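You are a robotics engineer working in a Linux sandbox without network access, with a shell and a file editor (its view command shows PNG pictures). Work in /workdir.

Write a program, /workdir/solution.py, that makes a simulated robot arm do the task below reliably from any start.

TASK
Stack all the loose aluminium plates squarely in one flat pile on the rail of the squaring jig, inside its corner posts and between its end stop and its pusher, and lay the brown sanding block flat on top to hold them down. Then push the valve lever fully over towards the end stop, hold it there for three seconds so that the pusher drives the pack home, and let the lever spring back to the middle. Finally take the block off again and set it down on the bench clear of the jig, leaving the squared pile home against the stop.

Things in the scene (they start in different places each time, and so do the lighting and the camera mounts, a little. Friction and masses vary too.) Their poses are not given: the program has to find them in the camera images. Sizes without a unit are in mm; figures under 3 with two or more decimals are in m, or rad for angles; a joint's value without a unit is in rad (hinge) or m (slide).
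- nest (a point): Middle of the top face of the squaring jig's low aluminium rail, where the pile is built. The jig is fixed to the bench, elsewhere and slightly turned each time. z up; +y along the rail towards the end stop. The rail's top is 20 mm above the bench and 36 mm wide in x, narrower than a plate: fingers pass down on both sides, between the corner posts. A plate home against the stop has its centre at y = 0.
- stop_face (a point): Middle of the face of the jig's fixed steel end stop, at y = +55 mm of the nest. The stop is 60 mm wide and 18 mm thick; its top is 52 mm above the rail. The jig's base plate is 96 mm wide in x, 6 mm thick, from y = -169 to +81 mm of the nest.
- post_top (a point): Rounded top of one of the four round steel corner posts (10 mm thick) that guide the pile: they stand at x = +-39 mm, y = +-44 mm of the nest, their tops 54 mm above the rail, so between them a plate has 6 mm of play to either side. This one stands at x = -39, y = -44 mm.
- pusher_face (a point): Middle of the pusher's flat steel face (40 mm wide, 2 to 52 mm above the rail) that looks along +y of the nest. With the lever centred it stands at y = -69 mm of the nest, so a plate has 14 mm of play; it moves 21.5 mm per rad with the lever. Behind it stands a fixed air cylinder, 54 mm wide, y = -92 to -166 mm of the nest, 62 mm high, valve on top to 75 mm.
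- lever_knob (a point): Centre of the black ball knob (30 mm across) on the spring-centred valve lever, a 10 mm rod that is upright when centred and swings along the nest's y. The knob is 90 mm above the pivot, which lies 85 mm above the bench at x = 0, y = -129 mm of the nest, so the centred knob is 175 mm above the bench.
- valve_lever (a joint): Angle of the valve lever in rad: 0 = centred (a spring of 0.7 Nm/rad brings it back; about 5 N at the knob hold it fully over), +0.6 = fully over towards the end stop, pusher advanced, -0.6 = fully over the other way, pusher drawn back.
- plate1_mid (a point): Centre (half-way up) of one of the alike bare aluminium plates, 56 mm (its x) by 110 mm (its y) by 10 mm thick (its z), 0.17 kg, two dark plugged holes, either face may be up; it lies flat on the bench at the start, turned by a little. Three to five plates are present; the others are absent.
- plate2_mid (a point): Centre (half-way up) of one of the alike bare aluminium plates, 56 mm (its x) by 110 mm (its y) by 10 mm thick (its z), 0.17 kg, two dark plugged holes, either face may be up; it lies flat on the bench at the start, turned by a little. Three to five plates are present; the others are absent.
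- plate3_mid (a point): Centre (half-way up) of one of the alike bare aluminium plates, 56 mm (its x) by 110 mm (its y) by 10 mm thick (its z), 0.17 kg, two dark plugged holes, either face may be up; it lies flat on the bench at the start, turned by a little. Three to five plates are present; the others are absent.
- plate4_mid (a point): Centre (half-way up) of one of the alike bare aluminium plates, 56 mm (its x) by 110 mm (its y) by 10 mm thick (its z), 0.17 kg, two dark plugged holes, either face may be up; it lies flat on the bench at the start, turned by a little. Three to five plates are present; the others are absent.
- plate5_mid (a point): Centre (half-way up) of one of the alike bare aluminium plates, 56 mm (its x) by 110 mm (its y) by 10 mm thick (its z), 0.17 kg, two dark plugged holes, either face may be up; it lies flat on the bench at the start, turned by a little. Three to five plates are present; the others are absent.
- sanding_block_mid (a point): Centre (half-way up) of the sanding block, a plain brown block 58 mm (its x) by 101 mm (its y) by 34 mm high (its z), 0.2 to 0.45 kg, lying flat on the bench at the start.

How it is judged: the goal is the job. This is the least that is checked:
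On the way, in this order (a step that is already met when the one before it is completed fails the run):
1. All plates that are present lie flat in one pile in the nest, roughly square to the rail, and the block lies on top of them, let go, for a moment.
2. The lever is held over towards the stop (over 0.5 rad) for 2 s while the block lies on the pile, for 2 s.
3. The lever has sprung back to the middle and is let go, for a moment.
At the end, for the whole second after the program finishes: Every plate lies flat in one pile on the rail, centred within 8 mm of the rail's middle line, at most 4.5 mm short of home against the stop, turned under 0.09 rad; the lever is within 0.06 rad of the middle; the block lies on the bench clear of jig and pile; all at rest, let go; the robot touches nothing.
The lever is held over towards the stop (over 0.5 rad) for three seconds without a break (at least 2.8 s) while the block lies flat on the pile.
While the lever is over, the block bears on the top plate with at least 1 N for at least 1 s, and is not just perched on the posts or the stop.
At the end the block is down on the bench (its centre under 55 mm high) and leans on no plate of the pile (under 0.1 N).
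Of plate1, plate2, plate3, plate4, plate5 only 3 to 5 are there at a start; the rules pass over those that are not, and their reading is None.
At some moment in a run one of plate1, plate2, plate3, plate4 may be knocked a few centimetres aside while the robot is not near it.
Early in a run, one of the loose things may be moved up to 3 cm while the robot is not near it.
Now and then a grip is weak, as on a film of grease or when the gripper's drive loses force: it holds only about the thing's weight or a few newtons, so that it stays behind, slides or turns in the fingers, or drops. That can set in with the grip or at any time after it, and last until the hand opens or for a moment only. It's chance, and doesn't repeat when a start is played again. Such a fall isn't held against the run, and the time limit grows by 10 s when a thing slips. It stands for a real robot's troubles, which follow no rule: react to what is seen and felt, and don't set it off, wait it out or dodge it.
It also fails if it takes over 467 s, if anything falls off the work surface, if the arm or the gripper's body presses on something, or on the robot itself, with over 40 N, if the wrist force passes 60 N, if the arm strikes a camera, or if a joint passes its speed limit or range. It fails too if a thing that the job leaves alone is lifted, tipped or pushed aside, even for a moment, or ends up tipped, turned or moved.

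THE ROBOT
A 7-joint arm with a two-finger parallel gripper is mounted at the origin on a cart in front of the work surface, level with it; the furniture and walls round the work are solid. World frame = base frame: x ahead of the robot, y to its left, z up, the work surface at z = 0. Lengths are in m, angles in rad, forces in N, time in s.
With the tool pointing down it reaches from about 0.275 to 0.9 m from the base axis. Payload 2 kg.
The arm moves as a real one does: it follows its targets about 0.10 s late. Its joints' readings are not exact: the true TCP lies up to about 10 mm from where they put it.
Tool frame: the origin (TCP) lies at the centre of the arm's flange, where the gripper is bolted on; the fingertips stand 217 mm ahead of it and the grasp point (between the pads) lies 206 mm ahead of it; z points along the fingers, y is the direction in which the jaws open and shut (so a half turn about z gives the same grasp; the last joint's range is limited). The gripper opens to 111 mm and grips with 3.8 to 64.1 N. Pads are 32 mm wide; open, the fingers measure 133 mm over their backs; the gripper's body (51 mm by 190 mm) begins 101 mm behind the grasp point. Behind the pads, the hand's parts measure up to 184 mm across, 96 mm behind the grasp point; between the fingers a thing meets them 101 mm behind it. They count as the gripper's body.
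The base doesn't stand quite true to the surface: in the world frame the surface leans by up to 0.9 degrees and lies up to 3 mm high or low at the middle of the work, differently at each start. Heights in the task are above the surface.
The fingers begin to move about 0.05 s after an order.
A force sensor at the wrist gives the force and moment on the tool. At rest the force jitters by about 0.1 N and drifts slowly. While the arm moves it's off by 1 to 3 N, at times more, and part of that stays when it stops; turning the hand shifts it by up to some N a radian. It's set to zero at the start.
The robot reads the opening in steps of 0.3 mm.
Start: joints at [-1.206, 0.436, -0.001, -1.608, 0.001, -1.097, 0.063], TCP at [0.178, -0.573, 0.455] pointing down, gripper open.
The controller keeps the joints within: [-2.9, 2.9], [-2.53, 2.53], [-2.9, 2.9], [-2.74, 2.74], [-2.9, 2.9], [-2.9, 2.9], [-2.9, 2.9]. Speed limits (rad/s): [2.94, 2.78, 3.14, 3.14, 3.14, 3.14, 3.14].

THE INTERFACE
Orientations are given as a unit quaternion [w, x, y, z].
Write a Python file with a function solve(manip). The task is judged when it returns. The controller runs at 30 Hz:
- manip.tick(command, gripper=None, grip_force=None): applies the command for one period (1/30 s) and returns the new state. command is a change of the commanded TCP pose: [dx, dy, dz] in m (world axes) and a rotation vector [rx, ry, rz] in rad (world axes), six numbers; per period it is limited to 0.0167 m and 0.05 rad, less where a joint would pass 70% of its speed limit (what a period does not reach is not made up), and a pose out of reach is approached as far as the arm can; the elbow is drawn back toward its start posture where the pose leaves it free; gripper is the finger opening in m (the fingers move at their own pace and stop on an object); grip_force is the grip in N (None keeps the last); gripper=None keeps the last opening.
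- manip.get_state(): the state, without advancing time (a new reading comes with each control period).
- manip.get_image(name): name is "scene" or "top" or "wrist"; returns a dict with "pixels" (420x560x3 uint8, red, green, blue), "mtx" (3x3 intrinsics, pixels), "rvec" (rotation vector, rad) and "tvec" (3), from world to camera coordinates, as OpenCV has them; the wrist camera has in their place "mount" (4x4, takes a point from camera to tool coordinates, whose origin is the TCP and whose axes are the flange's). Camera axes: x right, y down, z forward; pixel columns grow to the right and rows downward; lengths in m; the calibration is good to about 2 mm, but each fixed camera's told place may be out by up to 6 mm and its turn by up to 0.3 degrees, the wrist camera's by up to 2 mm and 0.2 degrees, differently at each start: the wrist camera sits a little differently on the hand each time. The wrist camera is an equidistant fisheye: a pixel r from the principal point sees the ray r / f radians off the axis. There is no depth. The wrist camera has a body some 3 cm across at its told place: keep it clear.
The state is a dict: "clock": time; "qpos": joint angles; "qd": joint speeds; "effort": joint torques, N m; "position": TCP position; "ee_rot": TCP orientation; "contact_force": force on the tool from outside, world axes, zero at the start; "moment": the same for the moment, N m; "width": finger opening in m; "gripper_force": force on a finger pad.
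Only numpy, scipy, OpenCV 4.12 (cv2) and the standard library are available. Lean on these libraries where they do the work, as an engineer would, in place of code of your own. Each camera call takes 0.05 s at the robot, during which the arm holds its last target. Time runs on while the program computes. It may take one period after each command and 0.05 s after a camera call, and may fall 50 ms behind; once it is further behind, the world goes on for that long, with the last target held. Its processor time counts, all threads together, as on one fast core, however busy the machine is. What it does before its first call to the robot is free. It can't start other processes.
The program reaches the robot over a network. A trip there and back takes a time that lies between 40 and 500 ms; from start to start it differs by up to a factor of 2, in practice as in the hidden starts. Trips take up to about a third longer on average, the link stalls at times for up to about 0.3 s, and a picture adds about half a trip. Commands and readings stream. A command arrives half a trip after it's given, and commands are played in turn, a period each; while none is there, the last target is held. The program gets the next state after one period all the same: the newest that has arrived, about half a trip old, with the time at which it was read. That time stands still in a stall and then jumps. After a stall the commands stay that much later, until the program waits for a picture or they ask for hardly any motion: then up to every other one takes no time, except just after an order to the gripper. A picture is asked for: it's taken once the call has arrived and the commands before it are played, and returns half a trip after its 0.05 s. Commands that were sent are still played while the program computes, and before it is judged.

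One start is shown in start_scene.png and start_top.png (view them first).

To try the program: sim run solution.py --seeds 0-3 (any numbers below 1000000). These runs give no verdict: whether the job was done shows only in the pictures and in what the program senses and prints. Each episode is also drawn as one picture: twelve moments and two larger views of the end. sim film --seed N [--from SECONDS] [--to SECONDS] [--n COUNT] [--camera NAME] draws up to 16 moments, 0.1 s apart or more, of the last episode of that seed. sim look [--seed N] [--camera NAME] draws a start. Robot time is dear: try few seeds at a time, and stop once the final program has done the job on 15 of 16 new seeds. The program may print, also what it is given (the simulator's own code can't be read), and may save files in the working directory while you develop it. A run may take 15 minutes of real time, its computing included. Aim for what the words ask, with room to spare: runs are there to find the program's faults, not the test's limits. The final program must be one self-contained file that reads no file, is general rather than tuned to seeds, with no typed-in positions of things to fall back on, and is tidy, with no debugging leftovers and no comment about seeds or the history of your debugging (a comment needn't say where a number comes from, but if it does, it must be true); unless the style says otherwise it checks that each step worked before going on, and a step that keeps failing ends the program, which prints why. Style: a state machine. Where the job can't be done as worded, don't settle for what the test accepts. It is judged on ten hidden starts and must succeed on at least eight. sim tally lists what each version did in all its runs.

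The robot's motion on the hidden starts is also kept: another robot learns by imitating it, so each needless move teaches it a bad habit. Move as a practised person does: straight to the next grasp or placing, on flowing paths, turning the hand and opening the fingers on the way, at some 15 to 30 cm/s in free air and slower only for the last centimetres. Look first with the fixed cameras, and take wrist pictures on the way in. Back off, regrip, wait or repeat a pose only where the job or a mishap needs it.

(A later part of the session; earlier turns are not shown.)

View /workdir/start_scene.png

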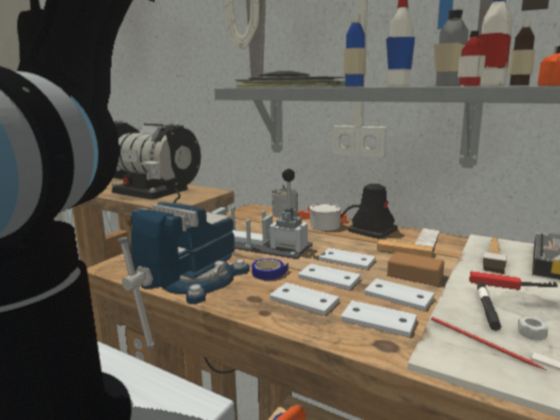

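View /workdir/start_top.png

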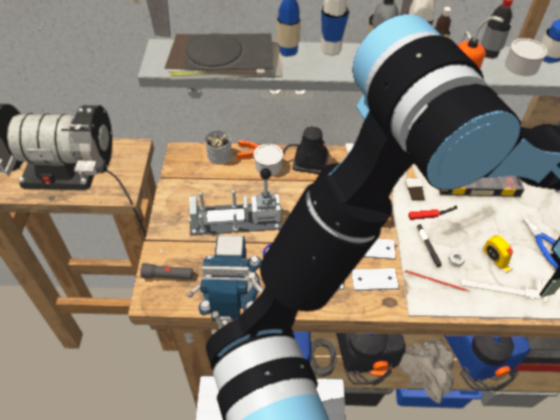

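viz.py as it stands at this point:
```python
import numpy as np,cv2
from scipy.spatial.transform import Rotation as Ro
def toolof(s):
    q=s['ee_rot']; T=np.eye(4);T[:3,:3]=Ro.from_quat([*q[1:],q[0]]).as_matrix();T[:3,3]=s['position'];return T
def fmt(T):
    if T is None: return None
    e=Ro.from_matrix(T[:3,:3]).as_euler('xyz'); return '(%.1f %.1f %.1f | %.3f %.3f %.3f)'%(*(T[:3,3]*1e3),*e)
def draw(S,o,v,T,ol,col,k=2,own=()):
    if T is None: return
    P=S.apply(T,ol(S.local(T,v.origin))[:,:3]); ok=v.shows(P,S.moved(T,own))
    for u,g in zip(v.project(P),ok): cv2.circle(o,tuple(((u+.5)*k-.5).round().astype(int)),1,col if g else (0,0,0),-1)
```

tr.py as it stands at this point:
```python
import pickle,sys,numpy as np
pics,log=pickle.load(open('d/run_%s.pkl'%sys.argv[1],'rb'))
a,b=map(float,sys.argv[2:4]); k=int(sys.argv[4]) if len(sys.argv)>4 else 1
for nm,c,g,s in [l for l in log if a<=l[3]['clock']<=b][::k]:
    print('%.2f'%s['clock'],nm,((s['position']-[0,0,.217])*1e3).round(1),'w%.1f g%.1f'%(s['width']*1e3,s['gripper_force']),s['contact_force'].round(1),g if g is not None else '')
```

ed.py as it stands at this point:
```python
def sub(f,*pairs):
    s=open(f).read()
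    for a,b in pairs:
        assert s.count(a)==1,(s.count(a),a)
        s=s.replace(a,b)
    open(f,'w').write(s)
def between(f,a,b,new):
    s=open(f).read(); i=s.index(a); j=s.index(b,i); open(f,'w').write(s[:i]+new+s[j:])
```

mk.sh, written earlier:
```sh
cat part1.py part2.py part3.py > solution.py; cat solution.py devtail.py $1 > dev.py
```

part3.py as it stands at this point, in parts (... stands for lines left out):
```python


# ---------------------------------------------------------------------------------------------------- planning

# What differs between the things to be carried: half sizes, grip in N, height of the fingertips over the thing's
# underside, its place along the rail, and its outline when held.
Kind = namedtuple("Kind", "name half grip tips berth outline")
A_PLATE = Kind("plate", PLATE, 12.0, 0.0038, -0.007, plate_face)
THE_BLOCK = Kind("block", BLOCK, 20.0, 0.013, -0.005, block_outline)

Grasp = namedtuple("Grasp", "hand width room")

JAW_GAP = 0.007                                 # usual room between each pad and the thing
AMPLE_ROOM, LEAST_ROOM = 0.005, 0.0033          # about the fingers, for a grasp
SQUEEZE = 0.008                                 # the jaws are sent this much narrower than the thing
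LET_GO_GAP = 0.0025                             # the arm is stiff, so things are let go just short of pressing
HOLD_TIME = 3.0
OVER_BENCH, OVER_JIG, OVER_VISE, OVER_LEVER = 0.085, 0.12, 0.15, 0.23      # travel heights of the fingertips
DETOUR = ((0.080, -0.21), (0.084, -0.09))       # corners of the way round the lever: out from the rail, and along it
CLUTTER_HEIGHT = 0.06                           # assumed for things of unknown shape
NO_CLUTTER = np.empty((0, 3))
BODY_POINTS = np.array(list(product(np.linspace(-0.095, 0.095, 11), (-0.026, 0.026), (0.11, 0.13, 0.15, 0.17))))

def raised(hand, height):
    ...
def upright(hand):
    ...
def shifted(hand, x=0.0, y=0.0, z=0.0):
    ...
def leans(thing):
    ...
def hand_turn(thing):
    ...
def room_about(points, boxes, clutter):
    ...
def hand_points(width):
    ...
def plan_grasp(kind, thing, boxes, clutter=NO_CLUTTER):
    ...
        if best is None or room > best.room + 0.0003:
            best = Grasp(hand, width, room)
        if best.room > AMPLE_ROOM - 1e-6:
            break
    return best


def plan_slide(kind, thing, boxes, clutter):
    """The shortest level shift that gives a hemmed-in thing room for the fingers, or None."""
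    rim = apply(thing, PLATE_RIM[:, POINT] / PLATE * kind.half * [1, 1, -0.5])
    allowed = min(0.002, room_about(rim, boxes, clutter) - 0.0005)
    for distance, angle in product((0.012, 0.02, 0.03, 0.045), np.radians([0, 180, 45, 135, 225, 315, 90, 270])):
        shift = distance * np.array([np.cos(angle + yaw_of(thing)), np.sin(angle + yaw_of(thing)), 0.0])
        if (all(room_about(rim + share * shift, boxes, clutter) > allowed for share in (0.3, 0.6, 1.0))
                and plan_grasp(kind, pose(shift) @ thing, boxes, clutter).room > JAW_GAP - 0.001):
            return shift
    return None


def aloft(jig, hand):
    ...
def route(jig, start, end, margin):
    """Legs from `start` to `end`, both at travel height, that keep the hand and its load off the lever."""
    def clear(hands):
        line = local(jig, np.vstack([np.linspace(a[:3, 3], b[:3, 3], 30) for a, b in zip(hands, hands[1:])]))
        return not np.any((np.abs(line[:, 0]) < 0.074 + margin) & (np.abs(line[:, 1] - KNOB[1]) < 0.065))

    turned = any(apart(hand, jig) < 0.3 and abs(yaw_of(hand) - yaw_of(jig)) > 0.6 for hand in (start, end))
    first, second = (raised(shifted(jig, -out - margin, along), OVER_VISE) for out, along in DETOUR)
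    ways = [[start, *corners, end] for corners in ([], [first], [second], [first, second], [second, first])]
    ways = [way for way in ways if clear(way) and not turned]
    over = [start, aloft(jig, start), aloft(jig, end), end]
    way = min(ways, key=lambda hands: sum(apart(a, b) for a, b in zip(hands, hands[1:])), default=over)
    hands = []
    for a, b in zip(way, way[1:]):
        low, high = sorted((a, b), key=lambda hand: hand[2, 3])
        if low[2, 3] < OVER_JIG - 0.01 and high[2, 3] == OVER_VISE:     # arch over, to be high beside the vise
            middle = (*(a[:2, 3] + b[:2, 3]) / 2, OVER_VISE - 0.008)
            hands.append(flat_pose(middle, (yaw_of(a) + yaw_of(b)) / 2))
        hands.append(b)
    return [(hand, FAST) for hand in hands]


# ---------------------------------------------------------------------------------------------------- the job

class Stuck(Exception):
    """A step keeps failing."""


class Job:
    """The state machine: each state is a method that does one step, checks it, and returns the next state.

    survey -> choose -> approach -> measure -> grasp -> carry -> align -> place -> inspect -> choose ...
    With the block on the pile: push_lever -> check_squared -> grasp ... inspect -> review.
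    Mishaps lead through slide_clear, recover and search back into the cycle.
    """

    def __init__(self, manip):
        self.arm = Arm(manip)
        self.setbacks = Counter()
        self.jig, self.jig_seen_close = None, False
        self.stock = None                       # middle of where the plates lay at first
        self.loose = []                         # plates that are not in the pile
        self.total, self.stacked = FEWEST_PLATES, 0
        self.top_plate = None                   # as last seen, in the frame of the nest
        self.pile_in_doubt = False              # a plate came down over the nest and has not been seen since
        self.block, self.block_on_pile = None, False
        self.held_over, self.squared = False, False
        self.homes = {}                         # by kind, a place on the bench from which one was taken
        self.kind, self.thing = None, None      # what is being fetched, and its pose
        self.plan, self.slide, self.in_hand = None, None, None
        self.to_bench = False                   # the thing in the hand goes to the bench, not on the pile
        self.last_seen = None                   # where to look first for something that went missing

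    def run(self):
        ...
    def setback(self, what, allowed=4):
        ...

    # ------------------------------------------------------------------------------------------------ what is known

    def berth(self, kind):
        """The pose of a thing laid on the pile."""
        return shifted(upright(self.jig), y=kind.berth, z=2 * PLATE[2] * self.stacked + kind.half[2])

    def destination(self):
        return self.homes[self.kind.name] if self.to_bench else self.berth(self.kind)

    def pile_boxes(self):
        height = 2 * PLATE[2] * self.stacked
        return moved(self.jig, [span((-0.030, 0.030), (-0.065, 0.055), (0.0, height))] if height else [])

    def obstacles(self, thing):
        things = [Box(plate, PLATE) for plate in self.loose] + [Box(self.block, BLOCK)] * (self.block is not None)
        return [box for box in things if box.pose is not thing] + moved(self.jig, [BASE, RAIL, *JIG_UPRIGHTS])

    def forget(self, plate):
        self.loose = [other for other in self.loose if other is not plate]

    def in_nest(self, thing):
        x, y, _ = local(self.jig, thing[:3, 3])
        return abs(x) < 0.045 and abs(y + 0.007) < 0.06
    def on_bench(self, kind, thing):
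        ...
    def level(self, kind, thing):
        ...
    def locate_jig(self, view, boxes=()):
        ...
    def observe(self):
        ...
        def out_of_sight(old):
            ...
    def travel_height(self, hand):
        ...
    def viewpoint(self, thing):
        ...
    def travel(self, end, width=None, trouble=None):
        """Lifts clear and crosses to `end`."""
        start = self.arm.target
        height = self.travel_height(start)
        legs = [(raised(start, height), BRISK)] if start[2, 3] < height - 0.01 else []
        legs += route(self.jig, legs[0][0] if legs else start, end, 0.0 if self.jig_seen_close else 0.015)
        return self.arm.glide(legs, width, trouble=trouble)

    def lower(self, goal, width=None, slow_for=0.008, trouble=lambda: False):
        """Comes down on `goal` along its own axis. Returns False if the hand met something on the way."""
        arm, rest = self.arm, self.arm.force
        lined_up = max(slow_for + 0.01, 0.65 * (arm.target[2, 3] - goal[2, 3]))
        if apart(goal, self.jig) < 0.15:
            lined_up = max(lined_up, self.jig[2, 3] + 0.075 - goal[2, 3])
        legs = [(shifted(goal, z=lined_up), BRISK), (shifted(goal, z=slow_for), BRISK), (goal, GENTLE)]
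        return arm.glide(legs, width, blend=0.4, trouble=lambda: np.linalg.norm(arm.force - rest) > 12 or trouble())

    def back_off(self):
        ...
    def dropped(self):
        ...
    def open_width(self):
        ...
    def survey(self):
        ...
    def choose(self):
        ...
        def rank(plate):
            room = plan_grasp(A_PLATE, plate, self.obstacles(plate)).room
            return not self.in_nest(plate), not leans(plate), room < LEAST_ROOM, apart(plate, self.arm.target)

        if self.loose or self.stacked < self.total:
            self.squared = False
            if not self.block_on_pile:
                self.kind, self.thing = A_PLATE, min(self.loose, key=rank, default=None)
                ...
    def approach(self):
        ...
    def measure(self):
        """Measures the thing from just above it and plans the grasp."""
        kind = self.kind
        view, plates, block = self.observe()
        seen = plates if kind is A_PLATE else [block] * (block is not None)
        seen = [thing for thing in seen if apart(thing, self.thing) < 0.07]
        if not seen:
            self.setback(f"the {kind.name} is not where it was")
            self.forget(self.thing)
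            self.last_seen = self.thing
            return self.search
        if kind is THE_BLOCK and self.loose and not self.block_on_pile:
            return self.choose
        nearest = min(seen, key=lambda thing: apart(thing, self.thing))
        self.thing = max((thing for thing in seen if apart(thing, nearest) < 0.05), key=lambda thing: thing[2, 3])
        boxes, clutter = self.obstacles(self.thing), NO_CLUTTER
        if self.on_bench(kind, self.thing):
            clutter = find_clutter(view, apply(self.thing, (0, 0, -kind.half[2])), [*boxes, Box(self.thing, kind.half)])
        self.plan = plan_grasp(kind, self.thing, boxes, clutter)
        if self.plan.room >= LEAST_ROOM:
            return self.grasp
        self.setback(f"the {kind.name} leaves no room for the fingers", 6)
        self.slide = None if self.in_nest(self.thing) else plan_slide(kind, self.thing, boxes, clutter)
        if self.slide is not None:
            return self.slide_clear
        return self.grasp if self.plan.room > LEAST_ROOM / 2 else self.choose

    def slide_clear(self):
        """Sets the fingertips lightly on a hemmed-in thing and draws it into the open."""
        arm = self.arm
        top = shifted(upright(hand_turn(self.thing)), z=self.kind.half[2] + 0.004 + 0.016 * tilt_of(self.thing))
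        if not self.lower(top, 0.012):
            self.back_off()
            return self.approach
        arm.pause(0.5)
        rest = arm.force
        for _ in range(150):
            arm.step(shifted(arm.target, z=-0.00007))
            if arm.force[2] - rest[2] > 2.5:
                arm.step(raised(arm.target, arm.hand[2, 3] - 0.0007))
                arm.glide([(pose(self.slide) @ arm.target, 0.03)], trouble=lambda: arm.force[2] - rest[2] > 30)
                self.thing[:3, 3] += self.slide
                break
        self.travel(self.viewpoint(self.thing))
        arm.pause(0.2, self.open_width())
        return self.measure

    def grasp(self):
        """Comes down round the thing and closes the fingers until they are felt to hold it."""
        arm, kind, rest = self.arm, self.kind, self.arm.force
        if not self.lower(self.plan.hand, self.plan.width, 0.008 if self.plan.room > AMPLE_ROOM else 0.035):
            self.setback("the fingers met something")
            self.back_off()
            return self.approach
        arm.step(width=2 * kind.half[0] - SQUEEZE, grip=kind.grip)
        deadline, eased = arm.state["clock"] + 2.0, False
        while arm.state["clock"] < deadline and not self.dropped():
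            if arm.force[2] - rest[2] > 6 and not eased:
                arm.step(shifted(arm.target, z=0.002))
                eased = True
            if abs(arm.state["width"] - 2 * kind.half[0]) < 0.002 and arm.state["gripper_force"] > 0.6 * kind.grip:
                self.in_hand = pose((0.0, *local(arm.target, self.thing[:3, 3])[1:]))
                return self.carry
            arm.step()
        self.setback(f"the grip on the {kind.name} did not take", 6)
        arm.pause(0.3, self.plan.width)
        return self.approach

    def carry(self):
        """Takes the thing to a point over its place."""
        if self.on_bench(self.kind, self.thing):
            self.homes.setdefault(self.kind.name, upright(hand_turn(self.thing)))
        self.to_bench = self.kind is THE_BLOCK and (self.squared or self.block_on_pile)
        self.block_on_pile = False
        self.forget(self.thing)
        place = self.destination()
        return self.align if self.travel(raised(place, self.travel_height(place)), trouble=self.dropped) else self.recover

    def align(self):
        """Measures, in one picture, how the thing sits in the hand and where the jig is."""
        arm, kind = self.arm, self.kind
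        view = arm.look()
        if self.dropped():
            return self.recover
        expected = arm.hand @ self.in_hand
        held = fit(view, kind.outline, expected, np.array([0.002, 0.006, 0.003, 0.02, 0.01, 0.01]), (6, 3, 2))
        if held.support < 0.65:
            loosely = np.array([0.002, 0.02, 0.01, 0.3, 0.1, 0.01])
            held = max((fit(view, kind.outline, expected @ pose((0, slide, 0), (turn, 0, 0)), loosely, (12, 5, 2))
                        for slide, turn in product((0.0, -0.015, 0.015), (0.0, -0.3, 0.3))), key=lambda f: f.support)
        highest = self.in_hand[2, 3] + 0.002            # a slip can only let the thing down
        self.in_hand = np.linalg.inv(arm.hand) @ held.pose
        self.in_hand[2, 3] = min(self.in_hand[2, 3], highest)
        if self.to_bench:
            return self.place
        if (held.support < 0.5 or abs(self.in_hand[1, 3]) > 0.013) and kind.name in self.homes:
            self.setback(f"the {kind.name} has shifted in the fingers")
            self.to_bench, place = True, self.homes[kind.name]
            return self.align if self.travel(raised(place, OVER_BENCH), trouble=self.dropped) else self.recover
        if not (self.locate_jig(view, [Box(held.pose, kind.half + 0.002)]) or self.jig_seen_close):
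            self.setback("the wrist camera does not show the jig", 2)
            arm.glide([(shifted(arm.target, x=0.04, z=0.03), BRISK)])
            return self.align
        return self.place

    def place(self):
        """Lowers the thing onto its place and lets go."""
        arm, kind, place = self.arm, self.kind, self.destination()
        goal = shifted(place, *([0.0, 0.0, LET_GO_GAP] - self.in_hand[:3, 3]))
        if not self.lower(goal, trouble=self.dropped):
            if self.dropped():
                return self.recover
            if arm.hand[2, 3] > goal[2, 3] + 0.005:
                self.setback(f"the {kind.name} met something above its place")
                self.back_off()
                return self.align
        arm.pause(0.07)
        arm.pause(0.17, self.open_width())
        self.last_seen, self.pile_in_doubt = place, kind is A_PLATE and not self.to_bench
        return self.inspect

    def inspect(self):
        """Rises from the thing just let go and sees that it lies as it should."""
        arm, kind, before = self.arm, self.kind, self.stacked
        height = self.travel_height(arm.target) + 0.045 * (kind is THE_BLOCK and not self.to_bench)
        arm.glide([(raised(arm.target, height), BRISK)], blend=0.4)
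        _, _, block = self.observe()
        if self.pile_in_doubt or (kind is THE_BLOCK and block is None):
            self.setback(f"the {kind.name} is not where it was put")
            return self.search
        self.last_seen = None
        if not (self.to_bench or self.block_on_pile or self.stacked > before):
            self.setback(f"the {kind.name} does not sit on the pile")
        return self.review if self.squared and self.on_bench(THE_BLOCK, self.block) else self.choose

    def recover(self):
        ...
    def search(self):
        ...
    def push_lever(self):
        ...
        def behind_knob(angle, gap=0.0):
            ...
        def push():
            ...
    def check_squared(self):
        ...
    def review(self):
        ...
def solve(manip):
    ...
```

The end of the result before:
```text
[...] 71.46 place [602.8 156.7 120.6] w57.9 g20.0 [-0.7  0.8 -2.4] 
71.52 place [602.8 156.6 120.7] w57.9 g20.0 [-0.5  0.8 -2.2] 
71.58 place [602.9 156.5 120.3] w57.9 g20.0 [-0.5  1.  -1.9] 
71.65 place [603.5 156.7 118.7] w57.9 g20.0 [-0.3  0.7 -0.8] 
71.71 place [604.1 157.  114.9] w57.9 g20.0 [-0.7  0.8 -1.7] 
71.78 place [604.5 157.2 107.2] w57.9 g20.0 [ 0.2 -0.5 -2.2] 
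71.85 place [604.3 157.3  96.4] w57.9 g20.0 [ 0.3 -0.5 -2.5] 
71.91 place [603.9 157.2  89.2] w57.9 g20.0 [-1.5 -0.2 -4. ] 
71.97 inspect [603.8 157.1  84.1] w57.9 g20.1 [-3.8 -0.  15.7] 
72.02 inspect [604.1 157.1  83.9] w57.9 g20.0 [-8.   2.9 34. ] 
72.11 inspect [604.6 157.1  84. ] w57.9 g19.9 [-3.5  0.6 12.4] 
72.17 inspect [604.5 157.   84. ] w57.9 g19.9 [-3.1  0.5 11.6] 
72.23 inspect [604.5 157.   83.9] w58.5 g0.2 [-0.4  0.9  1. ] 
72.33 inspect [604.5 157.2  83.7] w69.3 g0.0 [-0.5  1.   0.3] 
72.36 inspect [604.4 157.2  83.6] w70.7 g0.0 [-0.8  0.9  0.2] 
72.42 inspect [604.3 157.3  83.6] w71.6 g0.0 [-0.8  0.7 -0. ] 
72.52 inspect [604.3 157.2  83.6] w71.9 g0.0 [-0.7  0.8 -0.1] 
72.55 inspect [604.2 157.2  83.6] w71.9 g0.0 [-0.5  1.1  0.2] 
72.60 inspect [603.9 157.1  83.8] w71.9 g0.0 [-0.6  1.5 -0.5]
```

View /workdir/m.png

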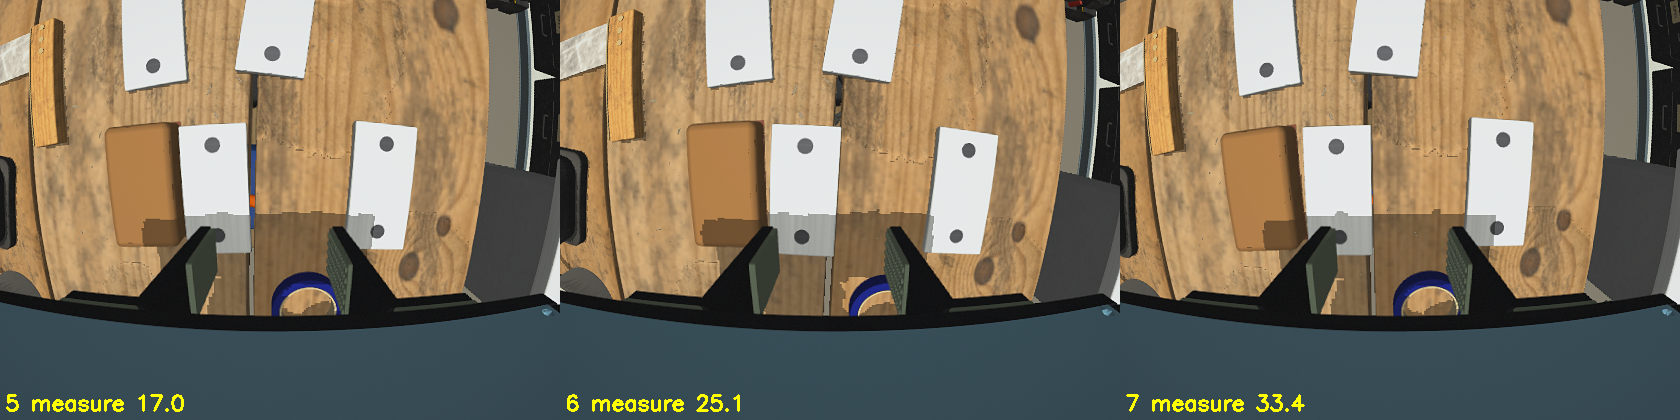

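```bash
cd /workdir; cat > t13.py <<'E'
import pickle,glob,sys,itertools,solution as S
from viz import *
for f in sys.argv[1:]:
  P,log=pickle.load(open('d/run_%s.pkl'%f,'rb')); jig=S.find_jig(S.View(P[1][1])); n=0;o=[]
  for i,(c,im,s,nm) in enumerate(P):
    if nm!='align' or s['position'][1]<0: continue
    v=S.View(im,toolof(s),s['width']); hand=v.tool@S.HAND; k=S.A_PLATE if s['width']<.057 else S.THE_BLOCK
    h=S.fit(v,k.outline,hand@S.pose((0,0,k.half[2]-k.tips)),np.array([.002,.006,.003,.02,.01,.01]),(6,3,2))
    j=S.refit_jig(v,jig,S.doubt(.015,.015,.01,.01,.05),(24,12,5,2),[S.Box(h.pose,k.half+.002)]); ih=np.linalg.inv(hand)@h.pose
    zc=j.pose[2,3]+n*.01+k.half[2]-ih[2,3]; n+=1
    L=[l[3] for l in log if s['clock']<l[3]['clock']<s['clock']+2.3]; z=np.array([l['position'][2]-.217 for l in L]); F=np.array([l['contact_force'][2] for l in L])
    o.append('[%s ih%.1f s%.2f min%+.1f F%.0f]'%(k.name[0],ih[2,3]*1e3,h.support,(z.min()-zc)*1e3,F.max()))
  print(f,*o)
t=[(k,list(g)) for k,g in itertools.groupby(log,key=lambda l:l[0])]
print([(k,round(g[0][3]['clock'],1),len(g)) for k,g in t[:16]])
E
python3 t13.py 5971_1612 6075_1638 6053_1598 5838_1513 5993_1938; python3 tr.py 6053_1598 30.9 32.3 2;  python3 tr.py 6053_1598 35.3 36.7 2
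```

```text
5971_1612 [p ih1.9 s0.95 min+2.4 F1] [p ih0.4 s1.00 min+2.4 F1] [p ih0.9 s0.95 min+2.3 F2] [p ih1.1 s0.96 min+2.5 F3] [p ih1.2 s0.98 min+1.4 F7] [b ih5.7 s0.78 min+2.1 F34]
6075_1638 [p ih1.3 s0.98 min+2.9 F1] [p ih1.2 s0.95 min+2.3 F0] [p ih1.5 s0.96 min+2.3 F0] [p ih0.6 s1.00 min+2.2 F-0] [b ih4.7 s0.81 min+2.1 F15]
6053_1598 [p ih1.1 s0.96 min+3.3 F1] [p ih0.9 s1.00 min+3.4 F0] [p ih-0.8 s1.00 min+2.5 F2] [p ih0.3 s0.93 min+2.1 F0] [b ih4.4 s0.76 min+1.9 F8]
5838_1513 [p ih0.6 s0.83 min+3.2 F1] [p ih-1.0 s0.93 min+3.3 F1] [p ih0.8 s0.89 min+3.5 F1] [b ih4.5 s0.75 min+2.5 F1]
5993_1938 [p ih0.4 s0.95 min+3.5 F0] [p ih-1.6 s0.93 min+2.9 F1] [p ih0.8 s0.98 min+3.5 F0] [b ih3.6 s0.76 min+2.2 F0]
[('approach', 1.3, 64), ('measure', 3.5, 3), ('grasp', 4.3, 51), ('carry', 6.0, 112), ('align', 9.7, 3), ('place', 10.4, 37), ('inspect', 11.7, 30), ('approach', 13.6, 74), ('measure', 16.1, 3), ('grasp', 16.8, 48), ('carry', 18.5, 91), ('align', 21.5, 3), ('place', 22.2, 35), ('inspect', 23.4, 27), ('approach', 25.0, 91), ('measure', 28.0, 3)]
30.92 grasp [ 411.9 -117.1   10.6] w69.9 g0.0 [-0.2  0.5 -1.3] 
31.02 grasp [ 412.1 -116.6    6.7] w69.9 g0.0 [ 0.  -0.1 -0.3] 
31.07 grasp [ 412.4 -116.6    6.5] w69.9 g0.0 [-0.1  0.5 -0.2] 
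31.14 grasp [ 412.6 -116.5    6.7] w69.9 g0.0 [ 0.2  0.4 -0.2] 
31.21 grasp [ 412.7 -116.3    6.9] w61.9 g0.0 [ 0.1  0.2 -0.1] 
31.25 grasp [ 412.8 -116.     7.1] w55.9 g12.0 [ 1.3  0.1 -0.9] 
31.32 carry [ 412.8 -115.7    7.2] w55.9 g12.0 [-0.   0.3 -1.6] 
31.41 carry [ 412.9 -115.4    7.2] w55.9 g12.0 [ 0.2  0.3 -1.7] 
31.45 carry [ 412.9 -115.3    7.2] w55.9 g12.0 [-0.   0.2 -1. ] 
31.52 carry [ 412.8 -115.4    7.2] w55.9 g12.0 [-0.   0.1 -1.1] 
31.62 carry [ 412.7 -115.6    7.3] w55.9 g12.0 [ 0.1  0.2 -1. ] 
31.68 carry [ 412.6 -115.6    7.3] w55.9 g12.0 [ 0.1  0.2 -1.1] 
31.74 carry [ 412.5 -115.7    7.3] w55.9 g12.0 [ 0.1  0.3 -1. ] 
31.76 carry [ 412.5 -115.7    7.3] w55.9 g12.0 [ 0.1  0.4 -1. ] 
31.82 carry [ 412.5 -115.7    7.3] w55.9 g12.0 [-0.   0.3 -0.7] 
31.89 carry [ 412.5 -115.7    7.4] w55.9 g12.0 [ 0.2  0.3 -1.1] 
32.02 carry [ 412.3 -115.7    8.4] w55.9 g12.0 [ 0.8  0.  -2.3] 
32.08 carry [ 412.1 -115.7   11.1] w55.7 g12.0 [-0.1 -0.3 -2. ] 
32.14 carry [ 412.  -115.7   17.3] w51.4 g0.0 [-0.8 -0.1 -0.8] 
32.20 carry [ 412.1 -115.8   25.4] w48.8 g0.0 [-0.5 -0.7 -0.7] 
32.27 approach [ 412.3 -115.8   37.9] w48.3 g0.0 [-0.4 -0.6 -1. ] 0.07
35.32 grasp [ 411.8 -116.6    9.3] w69.9 g0.0 [-0.3  0.3 -0.9] 
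35.38 grasp [ 412.  -116.4    8. ] w69.9 g0.0 [ 0.2  0.5 -0.5] 
35.44 grasp [ 412.3 -116.4    7.9] w69.9 g0.0 [ 0.2 -0.1 -0.3] 
35.49 grasp [ 412.4 -116.3    8.1] w69.9 g0.0 [ 0.1  0.1 -0.2] 
35.56 grasp [ 412.6 -116.     8.4] w61.9 g2.2 [ 0.8 -0.8 -0.1] 
35.63 carry [ 412.7 -115.6    8.6] w55.9 g12.0 [-0.1  0.1 -1.5] 
35.71 carry [ 412.7 -115.3    8.6] w55.9 g12.0 [ 0.2 -0.  -1.5] 
35.77 carry [ 412.8 -115.1    8.6] w55.9 g12.0 [ 0.1 -0.2 -0.6] 
35.80 carry [ 412.8 -115.1    8.6] w55.9 g12.0 [ 0.2 -0.1 -0.3] 
35.87 carry [ 412.7 -115.     8.6] w55.9 g12.0 [ 0.2  0.1 -1.3] 
35.96 carry [ 412.6 -115.2    8.6] w55.9 g12.0 [ 0.1  0.1 -1.2] 
36.05 carry [ 412.5 -115.3    8.7] w55.9 g12.0 [-0.   0.1 -1.5] 
36.10 carry [ 412.5 -115.3    8.7] w55.9 g12.0 [ 0.1  0.2 -1.5] 
36.17 carry [ 412.4 -115.4    8.7] w55.9 g12.0 [ 0.   0.  -1.2] 
36.22 carry [ 412.2 -115.4    8.8] w55.9 g12.0 [ 0.1  0.4 -1.4] 
36.28 carry [ 412.1 -115.4    9.2] w55.9 g12.0 [-0.4  0.5 -2. ] 
36.30 carry [ 412.  -115.4    9.5] w55.9 g12.0 [-0.1 -0.1 -2.1] 
36.37 carry [ 411.8 -115.3   12. ] w55.7 g12.0 [ 0.2  0.8 -2.3] 
36.51 carry [ 412.3 -115.4   22.4] w49.1 g0.0 [ 0.2  0.5 -1.8] 
36.58 carry [ 412.2 -115.5   31. ] w48.3 g0.0 [ 0.1  0.3 -0.6] 
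36.65 approach [ 412.3 -115.5   43.5] w48.0 g0.0 [ 1.8 -1.4  0.4]
```

```bash
cd /workdir; python3 - <<'E'
from ed import *
sub('part3.py',
("""# underside, its place along the rail, and its outline when held.
Kind = namedtuple("Kind", "name half grip tips berth outline")
A_PLATE = Kind("plate", PLATE, 12.0, 0.0038, -0.007, plate_face)
THE_BLOCK = Kind("block", BLOCK, 20.0, 0.013, -0.005, block_outline)
""","""# underside, its place along the rail, its outline when held, and the gap at which it is let go (the arm is too
# stiff to press it down).
Kind = namedtuple("Kind", "name half grip tips berth outline gap")
A_PLATE = Kind("plate", PLATE, 12.0, 0.0038, -0.007, plate_face, 0.0025)
THE_BLOCK = Kind("block", BLOCK, 20.0, 0.015, -0.005, block_outline, 0.004)
"""),
("LET_GO_GAP = 0.0025                             # the arm is stiff, so things are let go just short of pressing\n",""),
("[0.0, 0.0, LET_GO_GAP]","[0.0, 0.0, kind.gap]"),
("slow_for=0.008,","slow_for=0.013,"),("0.008 if self.plan.room > AMPLE_ROOM","0.013 if self.plan.room > AMPLE_ROOM"),
("        self.homes = {}                         # by kind, a place on the bench from which one was taken\n",
 "        self.vacated = []                       # places on the bench, away from the jig, from which things were taken\n        self.snags = []                         # where a thing was, and the shift by which it would not slide\n"),
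("        self.to_bench = False                   # the thing in the hand goes to the bench, not on the pile\n",
 "        self.block_in_way = False\n        self.to_bench = None                    # where the thing in the hand goes, if not on the pile\n"),
("""    def destination(self):
        return self.homes[self.kind.name] if self.to_bench else self.berth(self.kind)
""",'''    def destination(self):
        return self.berth(self.kind) if self.to_bench is None else self.to_bench

    def free_place(self, kind, thing, shunned=()):
        """The nearest vacated place with room for the thing and the fingers, or None."""
        boxes = [*self.obstacles(thing), *shunned]
        places = [shifted(place, z=kind.half[2]) for place in self.vacated]
        places = [place for place in places if plan_grasp(kind, place, boxes).room > AMPLE_ROOM - 0.001
                  and room_about(rim_of(kind, place), boxes, NO_CLUTTER) > 0.008]
        return min(places, key=lambda place: apart(place, self.arm.target), default=None)
'''),
("def plan_slide(kind, thing, boxes, clutter):",'''def rim_of(kind, thing):
    """Points round the thing's sides, just above its underside."""
    return apply(thing, PLATE_RIM[:, POINT] / PLATE * kind.half * [1, 1, -0.7])


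def plan_slide(kind, thing, boxes, clutter, snags):'''),
("    rim = apply(thing, PLATE_RIM[:, POINT] / PLATE * kind.half * [1, 1, -0.5])\n","    rim = rim_of(kind, thing)\n"),
("(0.012, 0.02, 0.03, 0.045)","(0.012, 0.022, 0.032, 0.05, 0.08)"),
("""        if (all(room_about(rim + share * shift, boxes, clutter) > allowed for share in (0.3, 0.6, 1.0))
                and plan_grasp(kind, pose(shift) @ thing, boxes, clutter).room > JAW_GAP - 0.001):
""","""        if (all(shift @ snag < 0.3 * distance * np.linalg.norm(snag) for snag in snags)
                and all(room_about(rim + share * shift, boxes, clutter) > allowed for share in (0.3, 0.6, 1.0))
                and plan_grasp(kind, pose(shift) @ thing, boxes, clutter).room > AMPLE_ROOM - 0.0001):
"""),
("""            return not self.in_nest(plate), not leans(plate), room < LEAST_ROOM, apart(plate, self.arm.target)

        if self.loose""","""            return (not self.in_nest(plate), room < LEAST_ROOM, len(self.snags_of(plate)), not leans(plate),
                    apart(plate, self.arm.target))

        if self.loose"""),
("            if not self.block_on_pile:\n","            if not (self.block_on_pile or self.block_in_way):\n"),
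("    def forget(self","""    def snags_of(self, thing):
        return [shift for place, shift in self.snags if apart(place, thing) < 0.02]

    def forget(self"""),
("        if kind is THE_BLOCK and self.loose and not self.block_on_pile:","        if kind is THE_BLOCK and self.loose and not (self.block_on_pile or self.block_in_way):"),
("""        self.slide = None if self.in_nest(self.thing) else plan_slide(kind, self.thing, boxes, clutter)
        if self.slide is not None:
            return self.slide_clear
        return self.grasp if self.plan.room > LEAST_ROOM / 2 else self.choose
""","""        return self.make_room

    def make_room(self):
        \"\"\"Picks a way to free a hemmed-in thing: move the block away, take other plates first, or slide it.\"\"\"
        kind, thing, boxes = self.kind, self.thing, self.obstacles(self.thing)
        if kind is A_PLATE:
            if (plan_grasp(kind, thing, [box for box in boxes if box.pose is not self.block], self.clutter).room
                    > LEAST_ROOM and self.free_place(THE_BLOCK, self.block, [Box(self.block, BLOCK)]) is not None):
                self.block_in_way = True
                return self.choose
            if not self.in_nest(thing) and any(plan_grasp(kind, other, self.obstacles(other)).room > AMPLE_ROOM
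                                               for other in self.loose if other is not thing):
                self.snags.append((thing, np.zeros(3)))
                return self.choose
        self.slide = None if self.in_nest(thing) else plan_slide(kind, thing, boxes, self.clutter, self.snags_of(thing))
        if self.slide is not None:
            return self.slide_clear
        self.snags.append((thing, np.zeros(3)))
        return self.grasp if self.plan.room > LEAST_ROOM / 2 else self.choose
"""),
("all(shift @ snag < 0.3","all(shift @ snag <= 0.3"),
("boxes, clutter = self.obstacles(self.thing), NO_CLUTTER","boxes, self.clutter = self.obstacles(self.thing), NO_CLUTTER"),
("            clutter = find_clutter(view, apply(self.thing, (0, 0, -kind.half[2])), [*boxes, Box(self.thing, kind.half)])","            under = apply(self.thing, (0, 0, -kind.half[2]))\n            self.clutter = find_clutter(view, under, [*boxes, Box(self.thing, kind.half)])"),
("self.plan = plan_grasp(kind, self.thing, boxes, clutter)","self.plan = plan_grasp(kind, self.thing, boxes, self.clutter)"),
("        self.plan, self.slide, self.in_hand = None, None, None","        self.clutter, self.plan, self.slide, self.in_hand = NO_CLUTTER, None, None, None"),
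("""self.kind.half[2] + 0.004 + 0.016""","""self.kind.half[2] + 0.0035 + 0.016"""),
("""        self.travel(self.viewpoint(self.thing))
        arm.pause(0.2, self.open_width())
        return self.measure
""","""        self.snags.append((start, self.slide))          # this only counts if the thing is found there again
        return self.approach
"""),
("        arm = self.arm\n        top =","        arm, start = self.arm, self.thing.copy()\n        top ="),
("if apart(place, thing) < 0.02]","if apart(place, thing) < 0.01]"),
("        return self.arm.glide(legs, width, trouble=trouble)","        return self.arm.glide(legs, width, trouble=trouble, width_after=int(lifts))"),
("        legs = [(raised(start, height), BRISK)] if start[2, 3] < height - 0.01 else []","        lifts = start[2, 3] < height - 0.01\n        legs = [(raised(start, height), BRISK)] if lifts else []"),
("legs[0][0] if legs else start","legs[0][0] if lifts else start"),
("""        if self.on_bench(self.kind, self.thing):
            self.homes.setdefault(self.kind.name, upright(hand_turn(self.thing)))
        self.to_bench = self.kind is THE_BLOCK and (self.squared or self.block_on_pile)
        self.block_on_pile = False
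        self.forget(self.thing)
        place = self.destination()
        return self.align if self.travel(raised(place, self.travel_height(place)), trouble=self.dropped) else self.recover
""","""        kind, thing = self.kind, self.thing
        self.to_bench = None
        if kind is THE_BLOCK and (self.squared or self.block_on_pile or self.block_in_way):
            self.to_bench = self.free_place(kind, thing, [Box(thing, BLOCK)] * self.block_in_way)
            if self.to_bench is None:
                raise Stuck("there is no free place on the bench for the block")
        if self.on_bench(kind, thing) and self.travel_height(thing) == OVER_BENCH and self.plan.room > AMPLE_ROOM:
            self.vacated.append(shifted(upright(hand_turn(thing)), z=-kind.half[2]))
        self.block_on_pile = False
        self.forget(thing)
        return self.bring

    def bring(self):
        \"\"\"Takes the thing to a point over its place.\"\"\"
        place = self.destination()
        arrived = self.travel(raised(place, self.travel_height(place)), trouble=self.dropped)
        return self.align if arrived else self.recover
"""),
('''    def carry(self):
        """Takes the thing to a point over its place."""''','''    def assign(self):
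        """Decides where the thing in the hand goes."""'''),
("return self.carry","return self.assign"),("return self.bring","return self.carry"),("def bring","def carry"),
("""        if self.to_bench:
            return self.place
        if (held.support < 0.5 or abs(self.in_hand[1, 3]) > 0.013) and kind.name in self.homes:
            self.setback(f"the {kind.name} has shifted in the fingers")
            self.to_bench, place = True, self.homes[kind.name]
            return self.align if self.travel(raised(place, OVER_BENCH), trouble=self.dropped) else self.recover
""","""        if self.to_bench is not None:
            return self.place
        if held.support < 0.5 or abs(self.in_hand[1, 3]) > 0.013:
            self.setback(f"the {kind.name} has shifted in the fingers")
            self.to_bench = self.free_place(kind, self.block if kind is THE_BLOCK else None)
            return self.carry
"""),
("kind is A_PLATE and not self.to_bench\n","kind is A_PLATE and self.to_bench is None\n        self.block_in_way = False\n"),
("0.045 * (kind is THE_BLOCK and not self.to_bench)","0.045 * (kind is THE_BLOCK and self.to_bench is None)"),
("if not (self.to_bench or self.block_on_pile or self.stacked > before):","if self.to_bench is None and not (self.block_on_pile or self.stacked > before):"),
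("grasp -> carry -> align","grasp -> assign -> carry -> align"),
("through slide_clear,","through make_room, slide_clear,"),
)
E
cat > hook.py <<'E'
def HOOK(j,nm):
    # development only: open the fingers at a chosen point of a carry
    if nm=='survey':
        m=j.arm.manip; tick=m.tick; j.n=0; j.trig=None
        def t(c,gripper=None,grip_force=None):
            if j.trig is not None and local(j.jig,j.arm.target[:3,3])[1]>j.trig:
                print('INJECT at',(local(j.jig,j.arm.target[:3,3])*1e3).round()); j.trig=None; j.cnt=0; gripper=2*j.kind.half[0]+.004
            elif getattr(j,'cnt',99)<4:
                j.cnt+=1
                if j.cnt==4: gripper=2*j.kind.half[0]-SQUEEZE
            return tick(c,gripper=gripper,grip_force=grip_force)
        m.tick=t
    if nm=='carry' and j.to_bench is None:
        j.n+=1; rng=np.random.default_rng(int(j.stock[0,3]*1e5)+j.n)
        if j.n in(2,4) or (j.kind is THE_BLOCK and not hasattr(j,'b')):
            if j.kind is THE_BLOCK: j.b=1
            j.trig=rng.uniform(max(-.36,local(j.jig,j.thing[:3,3])[1]+.03),-.008)
E
sh mk.sh; sim run dev.py --seeds 12 | grep -v " align F[0-9] \|drawn"; sh mk.sh hook.py;  sim run dev.py --seeds 13-16 | grep -v " align F[0-9] \|drawn"
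```

```text
seed 12: ran (114.92 s, 2.32 s of it while the program computed)
  peaks (forces smoothed over 0.04 s; joint_speed as a share of its limit): {'wrist_N': 19.23, 'joint_speed': 0.24}
  printed:
    0.0 survey F0 (405.8 -258.1 4.7|-0.00 -0.00 -0.115) (506.7 -257.3 4.9|-0.00 -0.00 -0.094) (614.1 -249.4 5.4|-0.00 -0.00 0.126) (409.2 -114.1 4.7|-0.01 -0.00 -0.014) (508.5 -112.5 4.8|-0.00 -0.00 0.024) jig(581.2 194.9 19.7|0.00 0.00 -0.097) block(610.0 -112.0 17.0|0.00 0.00 0.000) tag 5812_1948
    3.6 measure F2 plate(407.0 -266.5 10.0|-0.00 -0.00 -0.138) room 7.0 loose 5
    6.2 carry F9 
    12.0 inspect F2 n=1/5 loose 4 top (1.1 -6.5 5.7|-0.00 0.02 0.002)
    17.1 s: the plate leaves no room for the fingers
    16.4 measure F1 plate(557.3 -112.6 11.3|-0.00 -0.00 0.049) room -10.3 loose 4
    18.9 s: the block leaves no room for the fingers
    18.2 measure F2 block(613.7 -118.5 23.5|0.00 -0.00 0.045) room 0.1 loose 4
    18.9 slide_clear F14 
    23.9 approach F12 
    24.7 measure F2 block(634.2 -119.1 22.0|0.00 -0.00 0.050) room 7.0 loose 4
    31.1 inspect F3 n=1/5 loose 4 top (1.1 -6.5 5.7|-0.00 0.02 0.002) block(-128.0 -473.2 2.1|-0.01 0.02 -0.027)
    33.5 measure F2 plate(506.5 -266.4 12.8|-0.00 -0.00 -0.113) room 7.0 loose 4
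    36.0 carry F10 
    41.8 inspect F2 n=2/5 loose 3 top (1.6 -6.4 15.8|-0.00 0.02 -0.000)
    46.0 measure F2 plate(556.6 -112.5 10.7|-0.00 -0.00 0.047) room 7.0 loose 3
    48.5 carry F8 
    53.5 inspect F2 n=3/5 loose 2 top (1.9 -6.2 26.1|-0.00 0.02 -0.003)
    57.9 measure F2 plate(416.8 -118.4 9.5|-0.00 -0.00 -0.025) room 7.0 loose 2
    60.4 carry F10 
    65.5 inspect F2 n=4/5 loose 1 top (2.2 -5.9 36.1|-0.00 0.02 -0.004)
    70.1 measure F1 plate(613.2 -258.1 13.0|-0.01 -0.00 0.110) room 7.0 loose 1
    72.7 carry F10 
    78.3 inspect F2 n=5/5 loose 0 top (1.2 -7.0 45.7|-0.00 0.02 -0.002)
    83.1 measure F2 block(410.5 -267.1 21.8|0.00 -0.00 -0.135) room 7.0 loose 0
    85.5 carry F20 
    91.0 inspect F4 n=5/5 loose 0 top (1.2 -7.0 45.7|-0.00 0.02 -0.002) block(1.8 -4.8 68.1|-0.01 0.02 0.001)
    92.5 push_lever F14 
    103.7 carry F7 
    108.4 inspect F3 n=5/5 loose 0 top (1.2 -7.0 45.7|-0.00 0.02 -0.002) block(0.7 -304.5 -1.9|-0.01 0.03 0.170)
    Done: 5 plates are squared against the stop and the block is back on the bench.
    109.9 review F4 n=5/5 loose 0 top (1.3 -1.0 46.4|-0.01 0.03 0.000) block(1.5 -304.6 -0.8|-0.01 0.03 0.169)
1 run
seed 13: ran (30.86 s, 2.01 s of it while the program computed)
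  peaks (forces smoothed over 0.04 s; joint_speed as a share of its limit): {'wrist_N': 8.33, 'joint_speed': 0.23}
  printed:
    0.0 survey F0 (502.1 -254.5 5.0|0.00 0.00 0.093) (602.1 -251.3 4.8|0.00 0.00 0.009) (401.8 -247.8 4.9|0.00 0.00 -0.031) (507.6 -120.6 4.9|0.01 0.00 -0.003) jig(609.0 190.6 19.9|0.00 0.00 -0.068) block(610.0 -112.0 17.0|0.00 0.00 0.000) tag 6090_1906
    3.5 measure F4 plate(403.9 -257.9 8.0|-0.00 -0.00 -0.044) room 7.0 loose 4
    6.2 carry F9 
    7.1 s: the plate slipped from the fingers
    7.7 measure F2 plate(401.4 -257.2 8.8|-0.00 0.00 -0.047) room 7.0 loose 4
    INJECT at [ -39. -106.  210.]
    10.3 carry F8 
    13.8 s: the plate slipped from the fingers
    21.9 s: the plate cannot be found
    13.8 search F4 n=0/4 loose 3 top None
    29.3 s: the plate cannot be found
    STUCK the plate cannot be found, 2 times
seed 14: stopped at 63.33 s: the arm or the gripper's body pressed on something with over 40 N (gripper body/arm wrist3 on valve_lever_c1) (63.33 s, 2.36 s of it while the program computed)
  peaks (forces smoothed over 0.04 s; joint_speed as a share of its limit): {'wrist_N': 56.0, 'joint_speed': 0.23}
  printed:
    0.0 survey F0 (408.9 -249.2 5.0|-0.00 0.00 0.076) (512.1 -246.4 5.2|0.00 -0.00 -0.131) (612.5 -244.3 5.1|0.00 -0.00 -0.021) (406.2 -111.3 4.9|-0.00 -0.00 0.009) (507.2 -109.4 5.0|0.00 -0.00 -0.052) jig(597.4 176.3 19.5|-0.00 0.00 0.122) block(634.0 -112.0 17.0|0.00 0.00 0.000) tag 5974_1763
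    3.6 measure F3 plate(410.5 -261.3 7.3|-0.00 -0.00 0.057) room 7.0 loose 5
    12.2 inspect F2 n=1/5 loose 4 top (1.6 -6.3 5.3|0.00 0.02 -0.001)
    16.5 measure F2 plate(509.5 -120.1 8.3|-0.00 -0.00 -0.074) room 7.0 loose 4
    INJECT at [ -81. -191.  211.]
    19.3 carry F11 
    21.9 s: the plate slipped from the fingers
    21.9 search F3 n=1/5 loose 4 top (1.6 -6.3 5.3|0.00 0.02 -0.001)
    26.1 measure F2 plate(411.4 -120.6 7.0|-0.00 -0.00 -0.007) room 7.0 loose 4
    28.6 carry F10 
    33.9 inspect F2 n=2/5 loose 3 top (1.3 -6.9 15.0|0.00 0.02 -0.003)
    38.5 measure F3 plate(611.1 -256.8 10.0|-0.00 -0.00 -0.034) room 7.0 loose 3
    INJECT at [ -0. -57. 210.]
    41.0 carry F18 
    44.5 s: the plate slipped from the fingers
    44.5 search F3 n=3/5 loose 2 top (-2.5 -9.9 25.8|-0.00 0.02 -0.092)
    49.5 measure F2 plate(511.9 -258.1 9.4|-0.00 -0.00 -0.148) room 7.0 loose 2
    52.1 carry F18 
    57.6 inspect F2 n=4/5 loose 1 top (2.0 -7.1 35.2|0.00 0.02 -0.010)
    61.9 s: the plate leaves no room for the fingers
    61.1 measure F3 plate(550.5 26.9 9.5|0.00 -0.00 0.076) room -13.7 loose 1
seed 15: stopped at 26.07 s: the arm or the gripper's body pressed on something with over 40 N (gripper body/arm wrist3 on wall_shelf_c1) (26.07 s, 0.59 s of it while the program computed)
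  peaks (forces smoothed over 0.04 s; joint_speed as a share of its limit): {'wrist_N': 39.06, 'joint_speed': 0.23}
  printed:
    0.0 survey F0 (393.7 -266.3 3.8|-0.01 0.01 0.074) (494.9 -129.9 4.7|0.00 0.00 -0.077) (598.3 -123.4 4.5|-0.00 0.00 0.118) jig(593.2 191.1 19.6|0.00 0.00 -0.136) block(606.0 -256.0 17.0|0.00 0.00 0.000) tag 5932_1910
    3.6 measure F2 plate(411.3 -267.8 2.3|0.00 0.00 0.094) room 7.0 loose 3
    6.3 carry F8 
    12.6 inspect F2 n=1/3 loose 2 top (1.5 -6.4 7.2|-0.00 0.01 -0.007)
    16.9 measure F3 plate(617.9 -120.0 4.6|0.00 0.00 0.138) room 7.0 loose 2
    INJECT at [  34. -179.  210.]
    19.7 carry F7 
    22.3 s: the plate slipped from the fingers
    22.3 search F4 n=1/3 loose 2 top (1.5 -5.7 8.6|-0.02 0.02 -0.005)
seed 16: stopped at 36.29 s: the arm or the gripper's body pressed on something with over 40 N (gripper body/arm wrist3 on wall_shelf_c1) (36.29 s, 1.14 s of it while the program computed)
  peaks (forces smoothed over 0.04 s; joint_speed as a share of its limit): {'wrist_N': 53.66, 'joint_speed': 0.24}
  printed:
    0.0 survey F0 (509.9 -250.1 4.8|-0.00 0.00 0.007) (406.0 -246.1 4.7|-0.00 0.00 -0.095) (613.4 -117.9 4.7|-0.00 0.00 -0.108) (508.4 -115.4 4.7|-0.00 0.00 -0.047) (412.6 -111.0 4.8|-0.00 0.00 -0.001) jig(592.4 147.7 19.7|-0.00 0.00 -0.016) block(630.0 -244.0 17.0|0.00 0.00 0.000) tag 5923_1477
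    3.6 measure F3 plate(405.3 -255.5 11.7|-0.00 -0.00 -0.110) room 7.0 loose 5
    6.1 carry F8 
    11.8 inspect F2 n=1/5 loose 4 top (1.0 -5.9 5.3|-0.00 0.01 -0.002)
    15.8 measure F3 plate(511.1 -92.0 11.5|-0.00 0.00 -0.059) room 7.0 loose 4
    INJECT at [ -43. -144.  207.]
    18.3 carry F8 
    20.8 s: the plate slipped from the fingers
    20.8 search F3 n=1/5 loose 4 top (0.9 -6.0 6.3|-0.00 0.01 0.000)
    24.5 measure F3 plate(616.3 -124.0 11.8|0.00 -0.00 -0.118) room 7.0 loose 4
    27.8 s: the plate slipped from the fingers
    28.5 measure F2 plate(612.5 -125.1 12.0|-0.00 -0.00 -0.117) room 7.0 loose 4
    INJECT at [  14. -149.  207.]
    33.4 s: the plate slipped from the fingers
    33.4 search F4 n=1/5 loose 4 top (0.8 -6.1 6.6|-0.00 0.01 -0.001)
4 run
```

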